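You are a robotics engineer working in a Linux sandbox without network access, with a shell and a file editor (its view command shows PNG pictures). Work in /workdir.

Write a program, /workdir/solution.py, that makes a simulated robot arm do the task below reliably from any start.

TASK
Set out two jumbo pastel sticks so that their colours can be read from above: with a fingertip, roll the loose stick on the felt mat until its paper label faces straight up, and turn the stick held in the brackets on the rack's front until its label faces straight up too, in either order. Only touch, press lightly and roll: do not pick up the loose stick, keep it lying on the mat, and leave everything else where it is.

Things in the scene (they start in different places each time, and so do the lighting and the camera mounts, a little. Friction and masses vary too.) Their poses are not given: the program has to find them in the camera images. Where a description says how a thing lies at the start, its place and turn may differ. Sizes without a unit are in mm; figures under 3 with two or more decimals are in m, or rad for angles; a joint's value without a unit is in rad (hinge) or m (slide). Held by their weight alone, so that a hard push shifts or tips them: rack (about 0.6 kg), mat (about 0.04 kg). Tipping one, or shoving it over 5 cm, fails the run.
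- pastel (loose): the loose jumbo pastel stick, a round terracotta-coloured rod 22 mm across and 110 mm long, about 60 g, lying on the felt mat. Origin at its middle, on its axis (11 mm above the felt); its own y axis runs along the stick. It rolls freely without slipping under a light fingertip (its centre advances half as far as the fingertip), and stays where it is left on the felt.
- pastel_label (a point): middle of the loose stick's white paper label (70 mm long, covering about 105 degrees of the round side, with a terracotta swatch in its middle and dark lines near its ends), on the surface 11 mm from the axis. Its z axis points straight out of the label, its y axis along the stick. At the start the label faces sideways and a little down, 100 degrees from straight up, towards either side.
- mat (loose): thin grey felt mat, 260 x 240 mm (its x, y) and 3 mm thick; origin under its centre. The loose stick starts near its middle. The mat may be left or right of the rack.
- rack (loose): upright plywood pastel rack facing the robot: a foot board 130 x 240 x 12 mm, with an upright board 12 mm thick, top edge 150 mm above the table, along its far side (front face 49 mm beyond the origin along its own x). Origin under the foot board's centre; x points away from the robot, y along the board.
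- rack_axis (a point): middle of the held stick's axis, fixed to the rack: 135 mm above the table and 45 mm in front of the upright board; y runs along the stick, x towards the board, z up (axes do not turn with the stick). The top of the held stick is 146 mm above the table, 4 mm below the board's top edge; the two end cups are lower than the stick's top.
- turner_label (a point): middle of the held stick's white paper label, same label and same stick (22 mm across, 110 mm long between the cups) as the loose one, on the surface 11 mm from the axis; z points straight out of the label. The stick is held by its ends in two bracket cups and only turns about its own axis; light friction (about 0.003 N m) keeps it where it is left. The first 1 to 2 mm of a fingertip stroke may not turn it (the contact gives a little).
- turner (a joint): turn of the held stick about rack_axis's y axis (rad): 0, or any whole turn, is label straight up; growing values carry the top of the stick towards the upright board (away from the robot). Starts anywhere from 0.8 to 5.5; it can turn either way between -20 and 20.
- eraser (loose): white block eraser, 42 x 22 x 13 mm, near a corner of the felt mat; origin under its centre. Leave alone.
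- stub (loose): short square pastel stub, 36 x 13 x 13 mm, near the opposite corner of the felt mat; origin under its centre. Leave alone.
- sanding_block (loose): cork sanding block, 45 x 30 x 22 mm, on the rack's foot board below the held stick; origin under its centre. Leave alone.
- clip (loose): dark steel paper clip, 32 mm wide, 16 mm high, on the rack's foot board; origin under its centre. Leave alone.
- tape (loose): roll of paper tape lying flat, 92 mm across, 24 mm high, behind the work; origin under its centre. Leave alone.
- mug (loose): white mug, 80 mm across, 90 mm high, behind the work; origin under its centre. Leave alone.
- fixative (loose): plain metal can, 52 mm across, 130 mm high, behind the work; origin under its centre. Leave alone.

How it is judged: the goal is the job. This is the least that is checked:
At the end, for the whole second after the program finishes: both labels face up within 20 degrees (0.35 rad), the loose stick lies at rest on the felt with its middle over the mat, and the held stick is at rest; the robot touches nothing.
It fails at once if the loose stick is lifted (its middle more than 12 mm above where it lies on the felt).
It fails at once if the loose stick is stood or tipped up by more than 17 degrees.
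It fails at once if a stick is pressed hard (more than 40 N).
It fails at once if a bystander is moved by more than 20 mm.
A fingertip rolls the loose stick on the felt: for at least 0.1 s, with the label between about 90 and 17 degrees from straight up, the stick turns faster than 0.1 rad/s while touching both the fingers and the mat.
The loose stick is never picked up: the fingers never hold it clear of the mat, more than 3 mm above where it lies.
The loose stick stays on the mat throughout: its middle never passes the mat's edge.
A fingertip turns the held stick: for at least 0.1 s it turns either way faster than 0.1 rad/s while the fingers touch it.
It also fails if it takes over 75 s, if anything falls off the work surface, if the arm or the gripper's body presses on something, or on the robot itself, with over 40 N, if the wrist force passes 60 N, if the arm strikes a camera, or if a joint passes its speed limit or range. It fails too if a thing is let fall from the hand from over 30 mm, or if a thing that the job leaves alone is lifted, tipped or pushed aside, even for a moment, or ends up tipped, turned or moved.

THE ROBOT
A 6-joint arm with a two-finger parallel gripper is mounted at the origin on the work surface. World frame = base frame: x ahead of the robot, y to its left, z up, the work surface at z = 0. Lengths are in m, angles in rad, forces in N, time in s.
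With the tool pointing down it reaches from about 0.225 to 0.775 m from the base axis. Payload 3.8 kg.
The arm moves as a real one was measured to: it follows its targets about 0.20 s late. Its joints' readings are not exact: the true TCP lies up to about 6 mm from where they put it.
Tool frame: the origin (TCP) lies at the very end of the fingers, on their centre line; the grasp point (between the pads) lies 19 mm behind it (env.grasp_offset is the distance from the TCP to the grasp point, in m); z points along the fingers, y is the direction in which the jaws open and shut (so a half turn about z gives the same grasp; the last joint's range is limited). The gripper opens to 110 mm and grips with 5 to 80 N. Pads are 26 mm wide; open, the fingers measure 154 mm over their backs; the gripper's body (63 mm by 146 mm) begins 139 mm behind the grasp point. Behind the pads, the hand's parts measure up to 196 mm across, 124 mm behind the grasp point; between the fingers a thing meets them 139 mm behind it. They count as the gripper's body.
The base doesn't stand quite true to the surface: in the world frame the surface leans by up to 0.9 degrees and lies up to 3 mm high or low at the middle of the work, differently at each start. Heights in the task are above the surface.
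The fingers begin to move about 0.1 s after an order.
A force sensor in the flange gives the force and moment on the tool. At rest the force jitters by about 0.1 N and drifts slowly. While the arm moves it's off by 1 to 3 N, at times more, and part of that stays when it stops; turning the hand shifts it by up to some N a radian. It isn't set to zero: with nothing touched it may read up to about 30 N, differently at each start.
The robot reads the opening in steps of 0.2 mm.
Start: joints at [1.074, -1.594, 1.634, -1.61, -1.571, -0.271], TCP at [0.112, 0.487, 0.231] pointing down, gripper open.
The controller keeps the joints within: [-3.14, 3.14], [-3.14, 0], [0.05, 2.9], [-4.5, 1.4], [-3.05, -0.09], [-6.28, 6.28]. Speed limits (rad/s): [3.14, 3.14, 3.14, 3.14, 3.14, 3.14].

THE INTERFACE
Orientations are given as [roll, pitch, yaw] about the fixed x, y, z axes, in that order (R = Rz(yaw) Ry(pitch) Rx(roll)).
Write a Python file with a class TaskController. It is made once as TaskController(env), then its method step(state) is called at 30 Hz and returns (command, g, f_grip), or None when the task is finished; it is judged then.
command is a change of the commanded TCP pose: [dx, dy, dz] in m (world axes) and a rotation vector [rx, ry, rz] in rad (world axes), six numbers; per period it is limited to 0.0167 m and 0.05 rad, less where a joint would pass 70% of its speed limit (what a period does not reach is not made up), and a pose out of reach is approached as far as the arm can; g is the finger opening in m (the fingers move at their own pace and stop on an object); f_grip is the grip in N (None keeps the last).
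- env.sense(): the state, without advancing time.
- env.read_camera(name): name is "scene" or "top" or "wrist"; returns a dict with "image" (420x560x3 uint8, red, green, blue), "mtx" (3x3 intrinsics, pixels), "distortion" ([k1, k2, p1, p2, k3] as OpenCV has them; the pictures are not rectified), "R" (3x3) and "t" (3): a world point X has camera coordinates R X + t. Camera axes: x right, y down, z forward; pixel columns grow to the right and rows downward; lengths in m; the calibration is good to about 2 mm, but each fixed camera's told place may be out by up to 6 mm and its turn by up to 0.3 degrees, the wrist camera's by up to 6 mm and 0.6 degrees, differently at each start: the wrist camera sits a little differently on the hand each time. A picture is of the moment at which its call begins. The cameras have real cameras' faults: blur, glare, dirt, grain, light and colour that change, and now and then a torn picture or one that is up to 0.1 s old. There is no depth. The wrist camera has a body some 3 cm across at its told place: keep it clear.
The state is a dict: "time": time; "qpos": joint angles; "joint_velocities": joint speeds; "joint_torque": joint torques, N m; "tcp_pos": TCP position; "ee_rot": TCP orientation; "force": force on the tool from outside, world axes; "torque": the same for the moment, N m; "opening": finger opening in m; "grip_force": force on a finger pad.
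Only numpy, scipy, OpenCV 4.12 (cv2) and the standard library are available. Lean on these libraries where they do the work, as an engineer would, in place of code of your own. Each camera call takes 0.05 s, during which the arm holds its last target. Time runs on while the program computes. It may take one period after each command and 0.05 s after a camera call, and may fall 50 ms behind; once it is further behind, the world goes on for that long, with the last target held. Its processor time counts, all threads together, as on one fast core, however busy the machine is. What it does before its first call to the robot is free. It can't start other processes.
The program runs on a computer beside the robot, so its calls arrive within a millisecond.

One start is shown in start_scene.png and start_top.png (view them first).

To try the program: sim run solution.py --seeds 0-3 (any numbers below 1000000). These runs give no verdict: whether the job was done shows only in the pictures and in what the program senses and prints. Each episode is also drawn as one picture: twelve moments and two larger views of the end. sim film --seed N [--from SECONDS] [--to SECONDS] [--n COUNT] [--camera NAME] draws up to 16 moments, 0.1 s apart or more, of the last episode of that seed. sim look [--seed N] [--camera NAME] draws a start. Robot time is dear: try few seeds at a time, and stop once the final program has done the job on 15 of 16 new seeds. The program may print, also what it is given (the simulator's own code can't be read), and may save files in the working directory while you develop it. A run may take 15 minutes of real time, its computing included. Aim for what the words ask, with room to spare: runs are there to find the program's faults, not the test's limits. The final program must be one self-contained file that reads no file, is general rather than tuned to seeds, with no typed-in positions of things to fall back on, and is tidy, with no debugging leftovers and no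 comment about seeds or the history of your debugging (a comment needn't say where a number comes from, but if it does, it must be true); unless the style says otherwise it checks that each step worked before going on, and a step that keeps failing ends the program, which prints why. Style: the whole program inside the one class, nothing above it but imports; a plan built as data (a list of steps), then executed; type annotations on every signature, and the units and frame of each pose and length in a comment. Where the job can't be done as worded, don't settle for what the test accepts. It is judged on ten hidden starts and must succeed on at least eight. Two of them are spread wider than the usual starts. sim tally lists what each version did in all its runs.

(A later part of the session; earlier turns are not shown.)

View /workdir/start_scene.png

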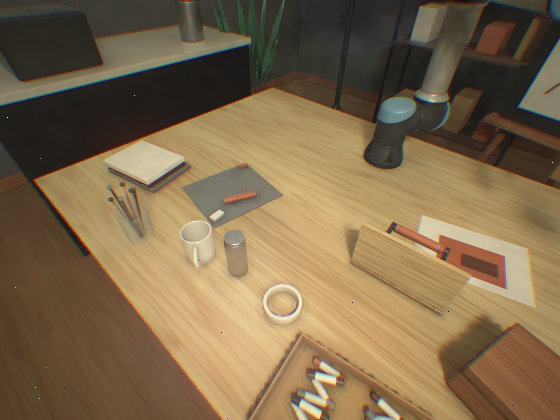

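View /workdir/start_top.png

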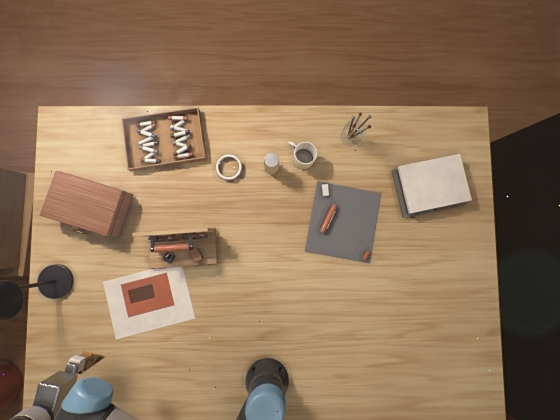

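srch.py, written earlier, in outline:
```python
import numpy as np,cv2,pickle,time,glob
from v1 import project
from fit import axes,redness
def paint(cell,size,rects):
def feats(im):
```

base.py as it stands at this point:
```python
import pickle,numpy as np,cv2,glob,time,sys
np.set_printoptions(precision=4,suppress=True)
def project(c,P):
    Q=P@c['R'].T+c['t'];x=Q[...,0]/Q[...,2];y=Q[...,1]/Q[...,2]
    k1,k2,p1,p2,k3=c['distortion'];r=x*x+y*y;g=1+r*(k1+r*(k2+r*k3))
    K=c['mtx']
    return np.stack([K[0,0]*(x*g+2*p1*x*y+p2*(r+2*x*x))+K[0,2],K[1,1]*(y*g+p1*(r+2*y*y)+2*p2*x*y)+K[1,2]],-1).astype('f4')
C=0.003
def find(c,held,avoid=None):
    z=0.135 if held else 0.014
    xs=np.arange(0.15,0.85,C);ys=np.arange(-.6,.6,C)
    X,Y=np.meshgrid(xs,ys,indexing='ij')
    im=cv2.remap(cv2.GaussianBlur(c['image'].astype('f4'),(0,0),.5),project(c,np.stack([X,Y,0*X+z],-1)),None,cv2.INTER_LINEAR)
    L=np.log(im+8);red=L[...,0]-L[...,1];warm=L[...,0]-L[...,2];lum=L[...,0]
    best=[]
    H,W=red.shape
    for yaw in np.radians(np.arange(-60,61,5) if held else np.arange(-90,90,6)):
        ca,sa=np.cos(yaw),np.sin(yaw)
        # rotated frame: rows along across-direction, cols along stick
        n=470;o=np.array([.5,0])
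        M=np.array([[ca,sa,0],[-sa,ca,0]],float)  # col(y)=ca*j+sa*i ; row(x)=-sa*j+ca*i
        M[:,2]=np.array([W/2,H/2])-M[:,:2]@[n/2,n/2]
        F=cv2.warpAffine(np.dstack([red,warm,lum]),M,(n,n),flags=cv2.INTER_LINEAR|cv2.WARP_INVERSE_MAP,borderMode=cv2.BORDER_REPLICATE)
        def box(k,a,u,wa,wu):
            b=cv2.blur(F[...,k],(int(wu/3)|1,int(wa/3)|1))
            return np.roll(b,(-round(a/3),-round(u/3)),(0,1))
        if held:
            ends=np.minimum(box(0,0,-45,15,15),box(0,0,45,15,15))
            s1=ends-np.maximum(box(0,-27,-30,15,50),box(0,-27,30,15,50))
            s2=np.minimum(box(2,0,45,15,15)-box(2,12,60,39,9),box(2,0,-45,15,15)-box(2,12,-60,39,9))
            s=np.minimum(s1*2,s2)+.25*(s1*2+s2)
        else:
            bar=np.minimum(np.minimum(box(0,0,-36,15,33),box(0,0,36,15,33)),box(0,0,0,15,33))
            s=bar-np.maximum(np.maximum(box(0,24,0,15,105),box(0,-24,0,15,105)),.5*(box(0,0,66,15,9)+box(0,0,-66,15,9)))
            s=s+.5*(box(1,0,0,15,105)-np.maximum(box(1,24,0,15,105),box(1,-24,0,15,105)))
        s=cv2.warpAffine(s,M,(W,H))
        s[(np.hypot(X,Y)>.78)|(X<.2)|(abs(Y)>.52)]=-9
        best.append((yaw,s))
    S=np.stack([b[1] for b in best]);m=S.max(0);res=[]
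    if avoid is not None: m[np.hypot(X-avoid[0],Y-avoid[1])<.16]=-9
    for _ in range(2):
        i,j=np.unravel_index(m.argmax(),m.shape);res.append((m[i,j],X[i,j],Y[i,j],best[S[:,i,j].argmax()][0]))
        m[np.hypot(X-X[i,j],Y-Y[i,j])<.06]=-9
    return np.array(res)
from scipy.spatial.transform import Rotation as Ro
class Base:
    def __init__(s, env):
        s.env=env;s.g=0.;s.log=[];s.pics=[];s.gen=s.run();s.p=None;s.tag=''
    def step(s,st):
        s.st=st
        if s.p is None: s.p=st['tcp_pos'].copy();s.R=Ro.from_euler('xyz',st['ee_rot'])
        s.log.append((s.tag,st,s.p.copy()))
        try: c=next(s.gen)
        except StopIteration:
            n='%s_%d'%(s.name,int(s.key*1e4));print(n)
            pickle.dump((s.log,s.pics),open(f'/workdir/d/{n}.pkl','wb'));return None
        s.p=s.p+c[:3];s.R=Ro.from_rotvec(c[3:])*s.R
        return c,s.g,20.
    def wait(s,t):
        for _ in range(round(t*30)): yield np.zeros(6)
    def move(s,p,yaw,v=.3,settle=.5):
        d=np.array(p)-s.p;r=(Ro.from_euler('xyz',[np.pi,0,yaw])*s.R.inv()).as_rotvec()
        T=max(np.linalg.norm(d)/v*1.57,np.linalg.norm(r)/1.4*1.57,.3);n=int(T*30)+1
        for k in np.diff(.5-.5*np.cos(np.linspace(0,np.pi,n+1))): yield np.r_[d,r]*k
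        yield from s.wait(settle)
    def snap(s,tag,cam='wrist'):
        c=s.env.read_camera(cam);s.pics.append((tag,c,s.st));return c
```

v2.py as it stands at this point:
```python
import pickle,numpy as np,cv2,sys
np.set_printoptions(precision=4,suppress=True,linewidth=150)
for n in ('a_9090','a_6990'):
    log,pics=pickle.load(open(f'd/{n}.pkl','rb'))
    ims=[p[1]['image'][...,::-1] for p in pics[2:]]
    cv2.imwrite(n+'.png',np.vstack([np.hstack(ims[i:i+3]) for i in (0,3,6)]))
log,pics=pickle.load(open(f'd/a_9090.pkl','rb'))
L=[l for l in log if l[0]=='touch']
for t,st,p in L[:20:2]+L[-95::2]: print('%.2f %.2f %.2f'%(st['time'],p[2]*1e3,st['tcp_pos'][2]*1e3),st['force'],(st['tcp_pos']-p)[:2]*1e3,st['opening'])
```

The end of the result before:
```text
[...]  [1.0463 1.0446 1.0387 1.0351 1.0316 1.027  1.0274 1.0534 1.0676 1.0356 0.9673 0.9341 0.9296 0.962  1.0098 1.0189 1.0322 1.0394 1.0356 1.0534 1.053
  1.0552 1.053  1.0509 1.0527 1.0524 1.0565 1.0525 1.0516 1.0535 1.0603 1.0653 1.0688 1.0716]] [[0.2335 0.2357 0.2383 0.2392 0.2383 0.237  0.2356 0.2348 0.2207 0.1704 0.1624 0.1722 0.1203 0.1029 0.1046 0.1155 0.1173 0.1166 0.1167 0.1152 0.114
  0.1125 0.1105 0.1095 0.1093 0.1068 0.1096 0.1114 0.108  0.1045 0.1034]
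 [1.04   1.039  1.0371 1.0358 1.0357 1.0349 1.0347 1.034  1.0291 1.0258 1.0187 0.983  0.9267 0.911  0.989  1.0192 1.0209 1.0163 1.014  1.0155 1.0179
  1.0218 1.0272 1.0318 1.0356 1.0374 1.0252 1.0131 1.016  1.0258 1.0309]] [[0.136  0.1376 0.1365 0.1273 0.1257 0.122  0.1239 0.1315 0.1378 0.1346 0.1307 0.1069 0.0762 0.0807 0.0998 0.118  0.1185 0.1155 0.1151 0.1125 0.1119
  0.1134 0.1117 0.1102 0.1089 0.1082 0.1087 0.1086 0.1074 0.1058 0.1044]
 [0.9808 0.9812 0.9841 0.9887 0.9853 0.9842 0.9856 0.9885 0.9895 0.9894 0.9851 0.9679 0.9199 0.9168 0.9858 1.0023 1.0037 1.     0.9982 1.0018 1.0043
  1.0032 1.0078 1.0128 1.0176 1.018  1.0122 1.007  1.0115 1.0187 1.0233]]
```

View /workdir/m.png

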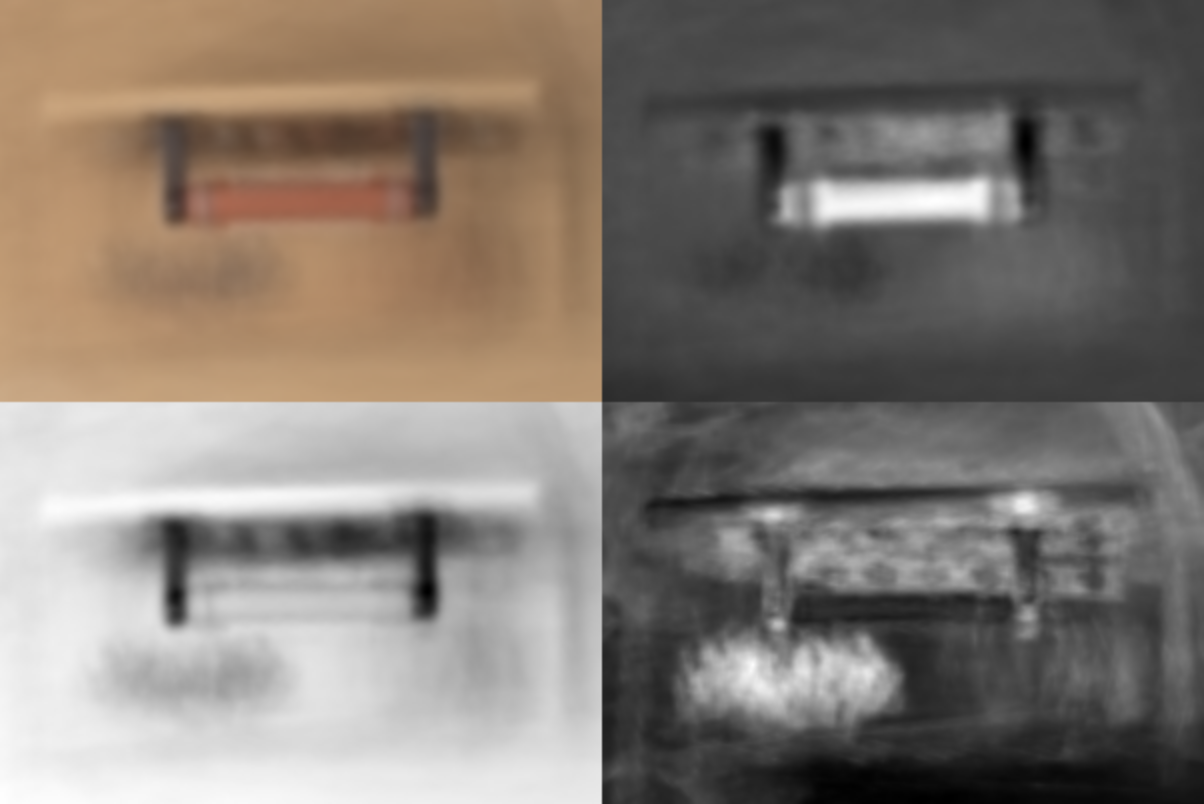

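```bash
cd /workdir; cat > s3.py <<'E'
from srch import *
import srch,sys
def paint(cell,a0,a1,U,rects):
    a,u=np.meshgrid(np.arange(a0,a1+1,cell),np.arange(-U,U+1,cell),indexing='ij');u=abs(u)
    T=np.zeros(a.shape+(2,),'f4')
    for a0,a1,u0,u1,r,l in rects:
        w=(np.clip(np.minimum(a-a0,a1-a)/cell+.5,0,1)*np.clip(np.minimum(u-u0,u1-u)/cell+.5,0,1))[...,None];T=T*(1-w)+w*np.array([r,l])
    return T.astype('f4')
def search(c,p,cell,yaws,T,a0,w,n=3):
    F=feats(c['image']);out=[]
    a,u=np.meshgrid(np.arange(-390,390,cell)*1e-3,np.arange(-600,600,cell)*1e-3,indexing='ij')
    T=T-T.mean((0,1));h,wd=T.shape[:2]
    for yaw in yaws:
        A=axes(yaw);P=p+a[...,None]*A[0]+u[...,None]*A[1]
        W=cv2.remap(F,project(c,P),None,cv2.INTER_LINEAR,borderMode=cv2.BORDER_REPLICATE)
        s=0
        for k in range(2):
            n_=cv2.matchTemplate(W[...,k],T[...,k],cv2.TM_CCOEFF_NORMED);g=cv2.matchTemplate(W[...,k],T[...,k],cv2.TM_CCORR)/(T[...,k]**2).sum()
            s=s+w[k]*n_*np.clip(np.abs(g)/.04,0,1)
        P=P[-a0//cell:,wd//2:][:s.shape[0],:s.shape[1]]
        pk=(s==cv2.dilate(s,np.ones((9,9))))&(s>.2)&(np.hypot(P[...,0],P[...,1])<.8)&(P[...,0]>.22)
        out+=[(v,*q,yaw) for v,q in zip(s[pk],P[pk])]
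    out=np.array(sorted(out,reverse=True));res=[]
    while len(out) and len(res)<n:
        res.append(out[0]);out=out[np.linalg.norm(out[:,1:3]-out[0,1:3],axis=1)>.08]
    return np.array(res)
T=paint(3,-21,57,90,[(20,43,-99,99,.1,-.25),(20,43,-56,56,.2,-.55),(-11,11,-56,56,.7,-.1),(-11,11,-44,44,1,-.1),(-10,44,56,68,-.4,-1),(45,60,-99,99,-.1,.25)])
c=pickle.load(open('d/s_1.pkl','rb'))['top'];V=[];M=[]
for f in sorted(glob.glob('tops/*.png')):
    c['image']=cv2.imread(f)[...,::-1].copy();t=time.time()
    h=search(c,np.array([.5,0,.135]),3,np.radians(np.arange(-60,61,5)),T,-21,(.35,.65));M.append(h[:2,0])
    if h[0,0]-h[1,0]<.2: print(f,h[:2].round(2).ravel())
    u,v=project(c,h[0,1:4]).astype(int);V.append(cv2.getRectSubPix(c['image'][...,::-1].copy(),(64,64),(float(u),float(v))))
print(np.min(M,0),np.mean(M,0),np.max(M,0))
cv2.imwrite('m.png',cv2.resize(np.vstack([np.hstack(V[i:i+10]) for i in range(0,60,10)]),None,fx=2,fy=2,interpolation=cv2.INTER_CUBIC))
E
python3 s3.py
```

View /workdir/m.png

```text
tops/100.png [ 0.54  0.63  0.25  0.14  0.26  0.34  0.63  0.49  0.14 -0.79]
tops/110.png [ 0.52  0.58 -0.23  0.14 -0.09  0.45  0.63  0.46  0.14 -0.26]
tops/111.png [ 0.57  0.52  0.26  0.14  0.61  0.38  0.62  0.48  0.14 -0.7 ]
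tops/113.png [ 0.62  0.52  0.2   0.14 -0.44  0.51  0.64  0.46  0.14 -0.26]
tops/132.png [0.57 0.55 0.17 0.14 0.17 0.39 0.56 0.04 0.14 0.  ]
tops/135.png [ 0.54  0.45  0.25  0.14  0.44  0.4   0.54 -0.49  0.14  0.26]
tops/137.png [ 0.49  0.57  0.3   0.14 -0.09  0.34  0.56  0.22  0.14 -0.17]
tops/141.png [ 0.52  0.63 -0.25  0.14 -0.44  0.45  0.65  0.46  0.14 -0.35]
tops/143.png [ 0.6   0.49  0.16  0.14 -0.44  0.4   0.64  0.47  0.14 -0.7 ]
tops/159.png [ 0.61  0.67 -0.15  0.14 -0.26  0.45  0.44  0.17  0.14 -0.7 ]
[0.4859 0.2962] [0.6872 0.3817] [0.8395 0.5052]
```

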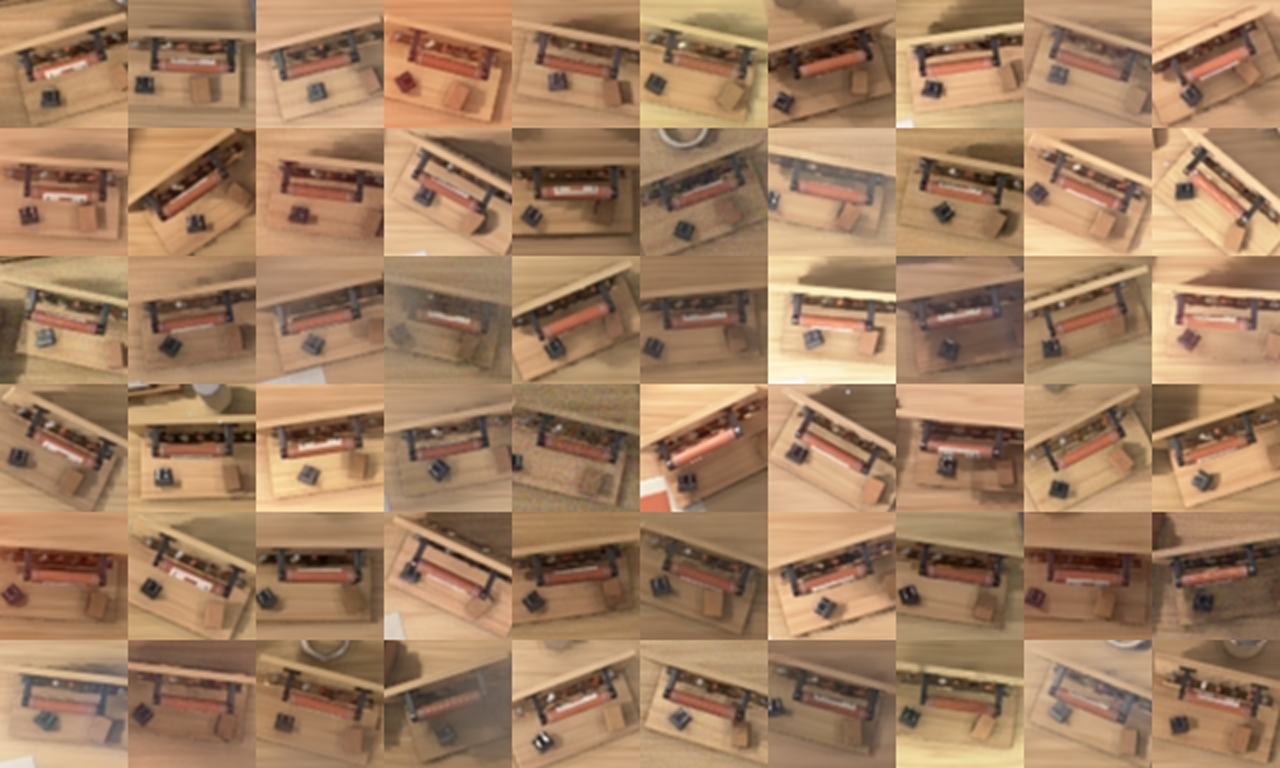

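```bash
cd /workdir; cat > solution.py <<'E'
from dataclasses import dataclass, field
from typing import Any, Callable, Generator, Optional

import cv2
import numpy as np
from scipy.optimize import least_squares
from scipy.spatial.transform import Rotation
from scipy.special import expit


class TaskController:
    """Turns the labels of two pastel sticks upwards by stroking them with the shut fingertips.

    The top camera finds the sticks roughly, the wrist camera measures each one's pose and
    label angle, and light force-controlled strokes turn it, with a new look after each.

    Lengths are in m, angles in rad, forces in N and times in s, unless marked mm.
    Positions are in the world frame. A stick's frame has its origin in the stick's middle,
    x ("across") at the angle yaw from world x, y ("along") on its axis and z up. A label
    angle is 0 for straight up and grows as the label leans towards the stick's x.
    The hand always points down; its yaw is that of the tool's x axis in the world frame.
    """

    PERIOD = 1 / 30             # s
    DEADLINE = 68.0             # s, no stroke is begun after this

    # The stick, in its own frame.
    RADIUS = 0.011              # m
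    HALF_LENGTH = 0.055         # m
    BAND_AT = 0.0471            # m along, middle of each grey band
    BAND_HALF = 0.002           # m along, half a band's width
    LABEL_HALF = (0.0353, 0.96)     # half the paper's size: m along, rad around
    SWATCH_HALF = (0.0116, 0.47)    # half the swatch's size: m along, rad around
    HIDDEN_BEYOND = 2.2         # rad between label and line of sight
    LABEL_TOLERANCE = 0.11      # rad from straight up

    # Search patterns in the stick's frame, mm. The first row is the window (across from,
    # across to, half length); each further row paints a patch mirrored along the stick
    # (across from, across to, along from, along to, redness, brightness).
    LOOSE_PATTERN = ((-30, 30, 69), (-10, 10, -55, 55, 1, 0))
    RACK_PATTERN = ((-21, 57, 90),
                    (20, 43, -99, 99, 0.1, -0.25), (20, 43, -56, 56, 0.2, -0.55),  # shade
                    (-11, 11, -56, 56, 0.7, -0.1), (-11, 11, -44, 44, 1, -0.1),    # stick
                    (-10, 44, 56, 68, -0.4, -1),                                   # brackets
                    (45, 60, -99, 99, -0.1, 0.25))                                 # board
    CLOSE_PATTERN = ((-16, 16, 56), (-11, 11, -55, 55, 1, 0), (-11, 11, -35, 35, 0.6, 0),
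                     (-11, 11, 45, 49, -0.6, 0))
    REACH = (0.225, 0.80)       # m from the base axis
    MIN_FIT = 0.75              # share of the picture's variance a stick model must explain

    # The hand.
    TRAVEL_HEIGHT = 0.21        # m, world z of the TCP, clear of the rack and the can
    VIEW_ASIDE = 0.030          # m along tool x, from the stick to the TCP when looking
    VIEW_ABOVE = 0.020          # m, from the stick's top to the TCP when looking
    TIP_SPAN = 0.012            # m of the fingertips' end that one stroke rolls over
    GIVE = 0.0005               # m of a stroke lost in the contact
    TOUCH_FORCE = 1.2           # N, counts as contact
    PRESS_FORCE = 3.0           # N, kept during a stroke
    MAX_PRESS = 14.0            # N, breaks a stroke off
    MAX_DRAG = 3.0              # N across the stick, breaks a stroke off
    STIFFNESS = 10000.0         # N/m, arm and contact together
    MAX_STROKES = 10

    Motion = Generator[np.ndarray, None, Any]   # yields one TCP command per period

    class Failure(Exception):
        """A step could not be done."""

    @dataclass
    class Sight:
        """A stick as measured in a wrist picture."""
        centre: np.ndarray      # m, world, by the camera's told pose
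        yaw: float              # rad, world
        label: float            # rad, stick frame
        fit: float              # share of the variance explained
        picture: dict

    @dataclass
    class Stick:
        """What is known about one stick."""
        name: str
        height: float           # m, of its axis above the surface
        gearing: float          # fingertip travel per length of surface turned
        pattern: tuple          # how it looks from the top camera
        weights: tuple          # of redness and brightness in that pattern
        yaw_range: float        # rad either way from world x
        places: list = field(default_factory=list)      # (centre in m, yaw), world, best first
        sights: list = field(default_factory=list)      # newest last
        top: Optional[float] = None     # m, world z of the TCP when touching it
        way: float = 0.0        # +1 or -1 along its x for the long strokes; 0 if not chosen

    def __init__(self, env: Any) -> None:
        self.env = env
        self.state = env.sense()
        self.target = np.array(self.state["tcp_pos"])   # m, world, commanded TCP position
        self.yaw = float(self.state["ee_rot"][2])       # rad, world, commanded, not wrapped
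        self.camera_error = np.zeros(2)     # m, tool x and y, seen minus true position
        self.height_error: Optional[float] = None       # m, world z, seen minus touched height

        loose = self.Stick("loose stick", 0.014, 2.0, self.LOOSE_PATTERN, (1.0, 0.0), np.pi / 2)
        held = self.Stick("held stick", 0.135, 1.0, self.RACK_PATTERN, (0.35, 0.65), 1.1)
        self.plan: list[tuple[str, Callable, tuple]] = [
            ("survey the table", self.survey, (loose, held)),
            ("find the loose stick", self.locate, (loose, True)),
            ("calibrate the wrist camera", self.calibrate, (loose,)),
            ("choose the way to roll", self.choose_way, (loose,)),
            ("roll the loose stick", self.turn_label_up, (loose,)),
            ("find the held stick", self.locate, (held, False)),
            ("turn the held stick", self.turn_label_up, (held,)),
        ]
        self.commands = self.execute()

    def step(self, state: dict) -> Optional[tuple[np.ndarray, float, float]]:
        self.state = state
        command = next(self.commands, None)
        return None if command is None else (command, 0.0, 20.0)

    def execute(self) -> Motion:
        for title, action, arguments in self.plan:
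            try:
                yield from action(*arguments)
            except self.Failure as failure:
                print(f"Stopped, could not {title}: {failure}")
                break
        yield from self.move(self.target + [0, 0, 0.02], settle=0.2)

    # ------------------------------------------------------------------ steps

    def survey(self, *sticks: Stick) -> Motion:
        """Lists the likely places of each stick from the top camera."""
        for _ in range(3):
            picture = self.env.read_camera("top")
            for stick in sticks:
                yaws = np.arange(-stick.yaw_range, stick.yaw_range, 0.1)
                middle = np.array([np.mean(self.REACH), 0, stick.height])
                hits = self.search(picture, stick.pattern, stick.weights, 3,
                                   [middle], (0.42, 0.6), yaws)
                stick.places = [(centre, yaw) for _, centre, yaw in hits[:3]]
            if all(stick.places for stick in sticks):
                return
            yield from self.wait(0.3)
        raise self.Failure("the top camera does not show both sticks")

    def locate(self, stick: Stick, either_side: bool) -> Motion:
        """Confirms a likely place from a safe height, then goes down for a close look."""
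        yield from self.move(np.r_[self.target[:2], self.TRAVEL_HEIGHT], settle=0.0)
        for centre, yaw in stick.places:
            hand_yaw = yaw - np.pi      # camera on the far side from the robot
            if either_side:
                hand_yaw += np.pi * np.round((self.yaw - hand_yaw) / np.pi)
            aside = 0.04 * self.axes(hand_yaw)[0]
            yield from self.move(np.r_[(centre + aside)[:2], self.TRAVEL_HEIGHT], hand_yaw)
            for _ in range(3):
                sight = self.measure(self.env.read_camera("wrist"), centre, yaw, wide=True)
                if sight.fit > self.MIN_FIT and abs(sight.centre[2] - stick.height) < 0.025:
                    yield from self.look(stick, sight, wide=True)
                    return
                yield from self.wait(0.1)
        raise self.Failure("the wrist camera shows it at none of its likely places")

    def calibrate(self, stick: Stick) -> Motion:
        """Looks again with the hand half turned, which mirrors the camera's mounting error."""
        for _ in range(2):
            first = stick.sights[-1]
            half_turn = np.pi if self.yaw < -np.pi else -np.pi
            yield from self.look(stick, first, wide=True, turn=half_turn)
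            error = self.axes(self.yaw)[:2] @ (stick.sights[-1].centre - first.centre) / 2
            if np.linalg.norm(error) < 0.015:
                self.camera_error = error
                return
        raise self.Failure("the views from the two sides disagree")

    def choose_way(self, stick: Stick) -> Motion:
        """Takes the short way round unless the mat's edge or a bystander is in it."""
        for _ in range(2):
            label = np.angle(sum(np.exp(1j * sight.label) for sight in stick.sights[-2:]))
            for way in (-np.sign(label), np.sign(label)):
                distance = self.RADIUS * ((-way * label) % (2 * np.pi))     # m, of its centre
                if self.path_is_clear(stick, way, distance):
                    stick.way = way
                    return
            yield from self.calibrate(stick)
        raise self.Failure("it has no room on either side")

    def turn_label_up(self, stick: Stick) -> Motion:
        """Strokes and looks in turn until the label faces up."""
        for strokes in range(self.MAX_STROKES + 1):
            sight = stick.sights[-1]
            if abs(sight.label) < self.LABEL_TOLERANCE:
                print(f"{stick.name}: label {np.degrees(sight.label):.0f} deg from straight up "
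                      f"after {strokes} strokes, at {self.state['time']:.0f} s")
                return
            if strokes == self.MAX_STROKES or self.state["time"] > self.DEADLINE:
                break
            stick.way = stick.way or -np.sign(sight.label)
            remaining = -sight.label        # rad, signed
            if abs(remaining) > 1.0:
                remaining = stick.way * ((stick.way * remaining) % (2 * np.pi))
            turn = remaining / np.ceil(abs(remaining) * self.RADIUS / self.TIP_SPAN)
            yield from self.stroke(stick, turn)
            rolled = (stick.gearing - 1) * self.RADIUS * turn * self.axes(sight.yaw)[0]
            yield from self.look(stick, sight, shift=rolled)
        raise self.Failure(f"its label is still {np.degrees(sight.label):.0f} deg from straight up")

    # ----------------------------------------------------------------- motion

    def command(self, shift: np.ndarray, turn: float = 0.0) -> np.ndarray:
        """One period's command: shift in m (world) and turn in rad about world z."""
        self.target = self.target + shift
        self.yaw += turn
        return np.r_[shift, 0.0, 0.0, turn]

    def wait(self, duration: float) -> Motion:
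        for _ in range(round(duration / self.PERIOD)):
            yield np.zeros(6)

    def ramp(self, duration: float) -> np.ndarray:
        """The share of a smooth move made in each period; its peak is pi/2 times its mean."""
        count = int(np.ceil(duration / self.PERIOD))
        return np.diff(-np.cos(np.linspace(0, np.pi, count + 1))) / 2

    def move(self, goal: np.ndarray, yaw: Optional[float] = None, settle: float = 0.45) -> Motion:
        """Moves the TCP straight to goal (m, world) and, given time to settle, checks it."""
        shift = goal - self.target
        turn = 0.0 if yaw is None else yaw - self.yaw
        length = np.linalg.norm(shift)
        duration = max(length / 0.26, abs(turn) / 0.92, 2.2 * np.sqrt(length), 0.1)
        for share in self.ramp(duration):
            yield self.command(shift * share, turn * share)
        yield from self.wait(settle)
        if settle > 0.4 and np.linalg.norm(self.state["tcp_pos"] - goal) > 0.004:
            raise self.Failure(f"the arm did not reach {np.round(goal, 3)}")

    def look(self, stick: Stick, last: Sight, wide: bool = False, turn: float = 0.0,
             shift: Any = 0.0) -> Motion:
        """Measures the stick, expected shift (m, world) from its last sight, from the view pose.

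        The view pose is always the same relative to the stick, so the camera's error is too.
        """
        centre = last.centre + shift
        hand_yaw = self.aligned(last.yaw) + turn
        goal = centre + self.VIEW_ASIDE * self.axes(hand_yaw)[0]
        if stick.top is None:
            goal[2] += self.RADIUS + self.VIEW_ABOVE - (self.height_error or 0.0)
        else:
            goal[2] = stick.top + self.VIEW_ABOVE
        yield from self.move(goal, hand_yaw)
        sights = []
        for attempt in range(7):
            picture = self.env.read_camera("wrist")
            sight = self.measure(picture, centre, last.yaw, wide or attempt > 2)
            if sight.fit > self.MIN_FIT:
                for other in sights:
                    gap = self.wrap(other.label - sight.label)
                    if (np.linalg.norm((other.centre - sight.centre)[:2]) < 0.001
                            and (abs(gap) < 0.08 or min(abs(sight.label), abs(other.label)) > 1.4)):
                        sight.centre = (sight.centre + other.centre) / 2
                        sight.label += gap / 2 if abs(gap) < 0.08 else 0.0
                        stick.sights.append(sight)
                        return
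                sights.append(sight)
            yield np.zeros(6)
        raise self.Failure("no two wrist pictures of it agree")

    def steady_force(self) -> Motion:
        """Holds still and returns the mean force (N, world)."""
        readings = []
        for _ in range(4):
            yield np.zeros(6)
            readings.append(self.state["force"])
        return np.mean(readings, axis=0)

    def touch(self, stick: Stick, point: np.ndarray) -> Motion:
        """Lowers the fingertips on to the stick at point (m, world x and y).

        Returns the force reading with nothing touched (N, world).
        """
        seen_top = stick.sights[-1].centre[2] + self.RADIUS
        if stick.top is not None:
            top, margin, speed = stick.top, 0.002, 0.004        # m, m, m/s
        elif self.height_error is not None:
            top, margin, speed = seen_top - self.height_error, 0.005, 0.005
        else:
            top, margin, speed = seen_top, 0.010, 0.006
        yield from self.move(np.r_[point, top + margin + 0.005], self.aligned(stick.sights[-1].yaw),
                             settle=0.0)
        yield from self.move(np.r_[point, top + margin], settle=0.3)
        zero = yield from self.steady_force()
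        while (press := self.state["force"][2] - zero[2]) < self.TOUCH_FORCE:
            if self.target[2] < top - margin - 0.002:
                yield from self.move(np.r_[point, top + margin], settle=0.0)
                raise self.Failure("the fingertips did not meet it")
            if press < self.TOUCH_FORCE / 3:
                zero = zero + 0.1 * (self.state["force"] - zero)
            yield self.command(np.array([0, 0, -speed * self.PERIOD]))
        stick.top = self.state["tcp_pos"][2]
        self.height_error = seen_top - stick.top
        depth = self.PRESS_FORCE / self.STIFFNESS
        yield self.command(np.array([0, 0, stick.top - depth - self.target[2]]))
        yield from self.wait(0.15)
        return zero

    def stroke(self, stick: Stick, turn: float) -> Motion:
        """Turns the stick by turn (rad, stick frame) with one light stroke across its top."""
        sight = stick.sights[-1]
        centre = sight.centre - self.camera_error @ self.axes(self.yaw)[:2]
        ahead = np.sign(turn) * self.axes(sight.yaw)[0]
        span = self.RADIUS * abs(turn)
        zero = yield from self.touch(stick, (centre - ahead * span / 2)[:2])
        travel = stick.gearing * span + self.GIVE
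        for share in np.r_[self.ramp(0.35 + travel / 0.025), np.zeros(7)]:
            force = self.state["force"] - zero
            if force[2] > self.MAX_PRESS or abs(force @ ahead) > self.MAX_DRAG + 0.3 * force[2]:
                break
            rise = 2.5 * (force[2] - self.PRESS_FORCE) / self.STIFFNESS * self.PERIOD
            yield self.command(ahead * travel * share + [0, 0, rise])
        yield from self.move(self.target + [0, 0, 0.007], settle=0.0)

    # ----------------------------------------------------------------- vision

    def search(self, picture: dict, pattern: tuple, weights: tuple, cell: int, middles: list,
               extent: tuple, yaws: np.ndarray) -> list[tuple[float, np.ndarray, float]]:
        """Matches a pattern on the level planes through middles (m, world), at each of yaws.

        cell is the grid's pitch in mm and extent its half size in m (across, along).
        Returns the distinct hits as (score, centre in m, yaw), world frame, best first.
        """
        template = self.paint(pattern, cell)
        features = (self.redness(picture["image"]),
                    0.2 * np.log(picture["image"][..., 0].astype(np.float32) + 20))
        grid = np.stack(np.meshgrid(*(np.arange(-half, half, cell / 1000) for half in extent),
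                                    indexing="ij"), axis=-1)
        row, column = -pattern[0][0] // cell, pattern[0][2] // cell     # the pattern's origin
        hits = []
        for middle in middles:
            for yaw in yaws:
                points = middle + grid @ self.axes(yaw)[:2]
                pixels = self.project(picture, points)
                score = sum(weight * self.match(self.sample(feature, pixels), layer)
                            for weight, feature, layer in zip(weights, features, template) if weight)
                points = points[row:row + score.shape[0], column:column + score.shape[1]]
                peak = (score == cv2.dilate(score, np.ones((9, 9)))) & (score > 0.25)
                hits += [(value, point, yaw) for value, point in zip(score[peak], points[peak])
                         if self.REACH[0] < point[0] and np.hypot(*point[:2]) < self.REACH[1]]
        distinct = []
        for hit in sorted(hits, key=lambda hit: -hit[0]):
            if all(np.linalg.norm(hit[1] - other[1]) > 0.08 for other in distinct):
                distinct.append(hit)
        return distinct

    @staticmethod
    def paint(pattern: tuple, cell: int) -> np.ndarray:
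        """A pattern's redness and brightness layers with zero mean, at cell mm per pixel."""
        (near, far, half), *patches = pattern
        across, along = np.meshgrid(np.arange(near, far + 1, cell),
                                    np.abs(np.arange(-half, half + 1, cell)), indexing="ij")
        layers = np.zeros((2, *across.shape))
        for x0, x1, y0, y1, *values in patches:
            cover = (np.clip(np.minimum(across - x0, x1 - across) / cell + 0.5, 0, 1)
                     * np.clip(np.minimum(along - y0, y1 - along) / cell + 0.5, 0, 1))
            layers += cover * (np.reshape(values, (2, 1, 1)) - layers)
        return (layers - layers.mean(axis=(1, 2), keepdims=True)).astype(np.float32)

    @staticmethod
    def match(view: np.ndarray, layer: np.ndarray) -> np.ndarray:
        """Normalised correlation, marked down where the view has little contrast."""
        contrast = cv2.matchTemplate(view, layer, cv2.TM_CCORR) / np.sum(layer ** 2)
        return (cv2.matchTemplate(view, layer, cv2.TM_CCOEFF_NORMED)
                * np.clip(np.abs(contrast) / 0.04, 0, 1))

    def measure(self, picture: dict, centre: np.ndarray, yaw: float, wide: bool) -> Sight:
        """Fits the stick's model to a wrist picture, starting near centre (m, world) and yaw."""
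        eye = -picture["R"].T @ picture["t"]
        ray = (eye - centre) / (eye - centre)[2]
        rises = np.arange(-3, 4) * 0.006 if wide else [0.0]
        yaws = yaw + 0.04 * (np.arange(-5, 6) if wide else np.arange(-2, 3))
        hits = self.search(picture, self.CLOSE_PATTERN, (1.0, 0.0), 1,
                           [centre + ray * rise for rise in rises], (0.044, 0.085), yaws)
        if not hits:
            return self.Sight(centre, yaw, 0.0, 0.0, picture)
        _, centre, yaw = hits[0]

        box = np.array([[-1, -1], [-1, 1], [1, 1], [1, -1]]) * [0.0155, 0.0535]     # m, stick frame
        corners = self.project(picture, centre + [0, 0, 0.002] + box @ self.axes(yaw)[:2])
        redness = self.redness(picture["image"])
        mask = cv2.fillConvexPoly(np.zeros(redness.shape, np.uint8), np.int32(corners.round()), 1)
        rows, columns = np.nonzero(mask)
        if len(rows) < 500:
            return self.Sight(centre, yaw, 0.0, 0.0, picture)
        seen = redness[rows, columns]
        flat = cv2.undistortPoints(np.c_[columns, rows].astype(float)[:, None], picture["mtx"],
                                   np.asarray(picture["distortion"]))[:, 0]
        rays = np.c_[flat, np.ones(len(flat))] @ picture["R"]

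        def residual(pose: np.ndarray) -> np.ndarray:
            shares = self.render(pose, eye, rays)
            levels = np.linalg.solve(shares.T @ shares + 1e-6 * np.eye(3), shares.T @ seen)
            return shares @ levels - seen

        pose = np.r_[centre, yaw, 0.0]
        for _ in range(2):
            pose[4] = min(np.arange(-np.pi, np.pi, 0.2),
                          key=lambda label: np.abs(residual(np.r_[pose[:4], label])).sum())
            pose = least_squares(residual, pose, x_scale=[0.001, 0.001, 0.003, 0.02, 0.1],
                                 loss="soft_l1", f_scale=0.03, ftol=1e-3, max_nfev=12).x
        across, _, up = self.axes(pose[3]) @ (eye - pose[:3])
        view = np.arctan2(across, up)
        label = pose[4] if abs(self.wrap(pose[4] - view)) < self.HIDDEN_BEYOND else view + np.pi
        return self.Sight(pose[:3], pose[3], self.wrap(label),
                          1 - residual(pose).var() / seen.var(), picture)

    def render(self, pose: np.ndarray, eye: np.ndarray, rays: np.ndarray) -> np.ndarray:
        """The shares of terracotta, paper and background along each ray from eye (m, world).

        pose is the stick's centre (m, world), yaw and label angle.
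        """
        def inside(depth: np.ndarray) -> np.ndarray:
            return expit(depth / 0.00035)

        frame = self.axes(pose[3])
        origin, rays = frame @ (eye - pose[:3]), rays @ frame.T
        dx, dy, dz = rays.T / np.hypot(rays[:, 0], rays[:, 2])
        miss = origin[2] * dx - origin[0] * dz      # m, from the axis to the ray, signed
        reach = -origin[0] * dx - origin[2] * dz - np.sqrt(np.maximum(self.RADIUS ** 2 - miss ** 2, 0))
        along = np.abs(origin[1] + reach * dy)
        facing = self.wrap(pose[4] - np.arctan2(-dx, -dz))

        def patch(half_length: float, half_angle: float) -> np.ndarray:
            angles = np.clip([facing - half_angle, facing + half_angle], -np.pi / 2, np.pi / 2)
            # An edge that reaches the outline is carried past it, so that no rim is left.
            edges = self.RADIUS * np.sin(angles) + 0.0015 * (angles / (np.pi / 2)) ** 15
            return (inside(miss - edges[0]) - inside(miss - edges[1])) * inside(half_length - along)

        body = inside(self.RADIUS - np.abs(miss)) * inside(self.HALF_LENGTH - along)
        paper = (inside(self.BAND_HALF - np.abs(along - self.BAND_AT))
                 + patch(*self.LABEL_HALF) - patch(*self.SWATCH_HALF))
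        return np.column_stack([body * (1 - paper), body * paper, 1 - body])

    def path_is_clear(self, stick: Stick, way: float, distance: float) -> bool:
        """Whether the stick can roll distance (m) along way (+1 or -1 on its x) on bare felt."""
        def side(sight: TaskController.Sight) -> float:
            eye = -sight.picture["R"].T @ sight.picture["t"]
            return way * self.axes(sight.yaw)[0] @ (eye - sight.centre)

        sight = max(stick.sights[-2:], key=side)    # the view in which no finger hides the path
        image = cv2.GaussianBlur(sight.picture["image"], (0, 0), 1.0)
        redness, blue = self.redness(image), image[..., 2].astype(np.float32)

        def area(x0: float, x1: float, half: float, z: float) -> np.ndarray:
            x, y = np.meshgrid(way * np.arange(x0, x1, 0.001), np.arange(-half, half, 0.001))
            points = np.dstack([x, y, np.full_like(x, z)]) @ self.axes(sight.yaw)
            return self.project(sight.picture, sight.centre + points)

        terracotta = np.percentile(self.sample(redness, area(-0.008, 0.008, 0.04, 0.008)), 70)
        beside = area(0.013, 0.02, 0.04, -self.RADIUS)
        felt = np.median(self.sample(redness, beside))
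        felt_blue = np.percentile(self.sample(blue, beside), 80)
        tint = (redness - felt) / max(terracotta - felt, 0.05)      # 0 felt, 1 terracotta

        swept = area(0.014, distance + self.RADIUS + 0.003, self.HALF_LENGTH + 0.002, 0.0)
        bystander = (self.sample(tint, swept) > 0.75) | (self.sample(blue, swept) > 1.6 * felt_blue)
        landing = area(distance + 0.002, distance + 0.008, 0.006, -self.RADIUS)
        return bool(bystander.sum() < 12 and np.median(self.sample(tint, landing)) < 0.22)

    # --------------------------------------------------------------- geometry

    @staticmethod
    def redness(image: np.ndarray) -> np.ndarray:
        """High on terracotta, middling on wood, near zero on paper and felt, in light or shade."""
        red, green = np.float32(image[..., 0]), np.float32(image[..., 1])
        return np.clip((red - green) / (red + green + 10), -0.05, 0.35)

    @staticmethod
    def sample(layer: np.ndarray, pixels: np.ndarray) -> np.ndarray:
        return cv2.remap(layer, pixels, None, cv2.INTER_LINEAR, borderMode=cv2.BORDER_REPLICATE)

    @staticmethod
    def project(picture: dict, points: np.ndarray) -> np.ndarray:
        """Pixel (column, row) of each point (m, world).

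        Written out because cv2.projectPoints also builds a Jacobian, too slow for whole grids.
        """
        x, y, z = np.moveaxis(np.float32(points @ picture["R"].T + picture["t"]), -1, 0)
        x, y = x / z, y / z
        k1, k2, p1, p2, k3 = np.float32(picture["distortion"])
        (fx, _, cx), (_, fy, cy), _ = np.float32(picture["mtx"])
        r2 = x * x + y * y
        radial = 1 + r2 * (k1 + r2 * (k2 + r2 * k3))
        return np.stack([fx * (x * radial + 2 * p1 * x * y + p2 * (r2 + 2 * x * x)) + cx,
                         fy * (y * radial + 2 * p2 * x * y + p1 * (r2 + 2 * y * y)) + cy], axis=-1)

    @staticmethod
    def axes(yaw: float) -> np.ndarray:
        """Rows: the x, y and z axes (world) of an upright frame turned by yaw."""
        return Rotation.from_euler("z", yaw).as_matrix().T

    @staticmethod
    def wrap(angle: Any) -> Any:
        return (angle + np.pi) % (2 * np.pi) - np.pi

    def aligned(self, yaw: float) -> float:
        """The hand yaw nearest the present one that puts tool x across a stick of this yaw."""
        return yaw + np.pi * np.round((self.yaw - yaw) / np.pi)
E
cat > t1.py <<'E'
import numpy as np,pickle,time
from solution import TaskController as T
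np.set_printoptions(precision=4,suppress=True,linewidth=150)
s=T.__new__(T)
for n in ('a_9090','a_6990'):
    log,pics=pickle.load(open(f'd/{n}.pkl','rb'));_,l,h=pics[1]
    P={p[0]:p[1] for p in pics}
    for k in ('h0','h2','l0','l2','l3'):
        o=h if k[0]=='h' else l;t=time.time()
        g=s.measure(P[k],np.array([o[1],o[2],.135 if k[0]=='h' else .014]),o[3],True)
        print(k,g.centre*1e3,np.degrees([g.yaw,g.label]),g.fit,time.time()-t)
E
OMP_NUM_THREADS=1 python3 t1.py
```

```text
h0 [663.4264 176.0411 139.5513] [ -8.5432 -66.0748] 0.9387051993273446 1.0230157375335693
h2 [663.6766 175.5862 139.5842] [ -8.6298 -67.0579] 0.9421197538704095 1.1159300804138184
l0 [ 635.0784 -267.7666   13.271 ] [  5.285  100.3225] 0.9819493243642482 0.9347093105316162
l2 [ 635.0259 -268.3291   13.2192] [  5.2609 100.524 ] 0.9888468390083105 1.104306936264038
l3 [ 644.6536 -263.4297   13.0828] [ 5.2009 99.4144] 0.9808035824027881 1.081545352935791
h0 [ 514.4758 -239.5175  135.5818] [-25.5403 116.2188] 0.804058196506731 0.9718008041381836
h2 [ 515.5287 -240.3589  135.4616] [-25.9433  96.2845] 0.7187444884078519 1.0855205059051514
l0 [568.0534 136.813   17.1477] [ 9.6349 98.7992] 0.9796524050899496 1.3395671844482422
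l2 [568.0708 136.5073  17.1077] [ 9.6273 98.7443] 0.9869708701695293 1.2770731449127197
l3 [568.6655 137.5379  17.1321] [ 9.6698 98.8141] 0.9818112203053411 1.0869557857513428
```

```bash
cd /workdir; python3 - <<'E'
s=open('solution.py').read()
s=s.replace('''        redness = self.redness(picture["image"])
        mask = cv2.fillConvexPoly(np.zeros(redness.shape, np.uint8), np.int32(corners.round()), 1)
        rows, columns = np.nonzero(mask)
''','''        mask = np.zeros(picture["image"].shape[:2], np.uint8)
        rows, columns = np.nonzero(cv2.fillConvexPoly(mask, np.int32(corners.round()), 1))
''')
s=s.replace('''        seen = redness[rows, columns]
''','''        colours = picture["image"][rows, columns]
        yellowness = self.redness(colours[:, 1:])       # the same ratio, of green to blue
        seen = np.c_[self.redness(colours), 0.6 * yellowness]
''')
s=s.replace('''            return shares @ levels - seen
''','''            return (shares @ levels - seen).ravel()
''')
s=s.replace('''        for _ in range(2):
            pose[4] = min(np.arange(-np.pi, np.pi, 0.2),
                          key=lambda label: np.abs(residual(np.r_[pose[:4], label])).sum())
''','''        for shifts in ((-0.002, 0.0, 0.002), (-0.001, 0.0, 0.001)):     # m, across
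            guesses = [np.r_[pose[:3] + shift * self.axes(pose[3])[0], pose[3], label]
                       for shift in shifts for label in np.arange(-2.6, 2.7, 0.2)]
            pose = min(guesses, key=lambda guess: np.abs(residual(guess)).sum())
''')
s=s.replace("1 - residual(pose).var() / seen.var(), picture)","1 - residual(pose).var() / seen.var(axis=0).mean(), picture)")
open('solution.py','w').write(s)
E
OMP_NUM_THREADS=1 python3 t1.py
cat > dev_tail.py <<'E'

import pickle
_Base=TaskController
class TaskController(_Base):
    def __init__(s,env):
        super().__init__(env);s.log=[];s.meas=[];s.tag=''
        s.setup()
    def setup(s): pass
    def step(s,st):
        r=super().step(st)
        s.log.append((s.tag,st,s.target.copy(),s.yaw))
        if r is None:
            n='r_%d'%int(abs(s.key)*1e4);print(n,'cam err',(s.camera_error*1e3).round(1),'end %.1f'%st['time'])
            pickle.dump((s.log,s.meas),open(f'/workdir/d/{n}.pkl','wb'))
        return r
    def measure(s,pic,c,y,wide):
        g=super().measure(pic,c,y,wide)
        if not s.meas: s.key=c[0]+abs(c[1])+abs(y)
        s.meas.append((pic,c.copy(),y,wide,g.centre.copy(),g.yaw,g.label,g.fit,s.state['time']))
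        if g.fit<.85: print('   lowfit %.2f'%g.fit)
        return g
    def look(s,stick,*a,**k):
        s.tag='look';yield from super().look(stick,*a,**k);g=stick.sights[-1]
        print('%.1f look'%s.state['time'],(g.centre*1e3).round(1),np.degrees([g.yaw,g.label]).round(1),'%.2f'%g.fit)
    def touch(s,stick,p):
        s.tag='touch';z=yield from super().touch(stick,p);s.tag='stroke';s.zero=z;s.i0=len(s.log);return z
    def stroke(s,stick,turn):
        yield from super().stroke(stick,turn)
        F=np.array([l[1]['force']-s.zero for l in s.log[s.i0:-5]]);a=F@s.axes(stick.sights[-1].yaw)[0]
        print('     stroke %.0f top %.2f herr %.1f Fz %.1f %.1f %.1f drag %.1f %.1f n=%d'%(np.degrees(turn),stick.top*1e3,s.height_error*1e3,F[:,2].min(),F[:,2].mean(),F[:,2].max(),a.min(),a.max(),len(F)))
E
cat solution.py dev_tail.py > probe.py; cat >> probe.py <<'E'
    def setup(s):
        P=s.plan;s.plan=P[:4]+[P[5],('probe',s.probe,P[6][2])]
    def probe(s,stick):
        g=stick.sights[-1];c=g.centre-s.camera_error@s.axes(s.yaw)[:2];x=s.axes(s.yaw)[0]
        for d in (0,4,6,8,10,12,0,-4,-6,-8,-10,-12):
            z=yield from s.touch(stick,(c+x*d*1e-3)[:2]);yield from s.wait(.3);f=yield from s.steady_force()
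            print(d,'%.2f %.2f %.2f'%(stick.top*1e3,s.state['tcp_pos'][2]*1e3,s.target[2]*1e3),(s.axes(s.yaw)@(f-z)).round(1))
            if d==0: top=stick.top
            stick.top=top-.0003
            yield from s.move(s.target+[0,0,.007],settle=0)
        yield from s.look(stick,g)
E
sim run probe.py --seeds 3
```

```text
h0 [663.4137 176.0407 139.5055] [ -8.4853 -66.073 ] 0.9062707650900657 1.5181152820587158
h2 [663.6791 175.5856 139.5438] [ -8.6035 -67.2113] 0.909831535160318 1.6092231273651123
l0 [ 635.0631 -267.7649   13.1578] [  5.2834 100.2532] 0.9787893491786647 1.459014654159546
l2 [ 635.0582 -268.3269   13.1305] [  5.2493 100.0693] 0.9832908948673175 1.5960121154785156
l3 [ 644.7293 -263.4272   13.0038] [ 5.1965 98.9984] 0.9655218209546325 1.3431856632232666
h0 [ 512.243  -238.4644  136.2225] [-25.6941 -91.3442] 0.888507146201253 1.4605228900909424
h2 [ 512.1696 -238.7225  135.9381] [-25.9321 -93.1015] 0.9280757520438193 1.4643924236297607
l0 [568.0143 136.8042  16.9745] [ 9.6253 98.6364] 0.9764058242140693 1.4372355937957764
l2 [568.0517 136.5021  16.9297] [ 9.6193 98.4444] 0.9802404854142848 1.7174930572509766
l3 [568.7201 137.5466  16.9742] [ 9.6646 98.5695] 0.9788415333635652 1.4652178287506104
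seed 3: ran (47.29 s, 2.58 s of it while the program computed)
  peaks (forces smoothed over 0.04 s; joint_speed as a share of its limit): {'wrist_N': 2.12, 'joint_speed': 0.58}
  printed:
    5.1 look [568.  136.9  16.8] [ 9.6 97.9] 0.98
    9.8 look [568.8 137.6  17.1] [ 9.6 96.5] 0.98
    15.7 look [ 512.3 -238.4  136.3] [-25.7 -92.1] 0.89
    0 144.27 144.10 143.97 [0.1 0.2 1.7]
    4 144.28 144.11 143.98 [0.1 0.1 1.4]
    6 144.17 144.03 143.87 [0.6 0.1 1.6]
    8 144.17 144.01 143.87 [0.1 0.1 1.5]
    10 144.15 143.99 143.85 [ 0.3 -0.   1.7]
    12 144.00 143.82 143.70 [0.2 0.  1.2]
    0 144.05 143.91 143.75 [ 0.2 -0.1  2. ]
    -4 144.08 143.94 143.78 [0.1 0.  1.8]
    -6 144.21 144.03 143.91 [-0.2 -0.2  1.7]
    -8 144.20 144.04 143.90 [ 0.3 -0.3  1.8]
    -10 144.19 144.04 143.89 [-0.  -0.1  1.5]
    -12 143.94 143.78 143.64 [0.  0.3 1.8]
    45.3 look [ 512.3 -238.5  136.2] [-25.7 -91.8] 0.91
    r_8303 cam err [0.5 0.3] end 46.0
seed 3 drawn, picture: /workdir/pics/film_11_3.png
1 run
```

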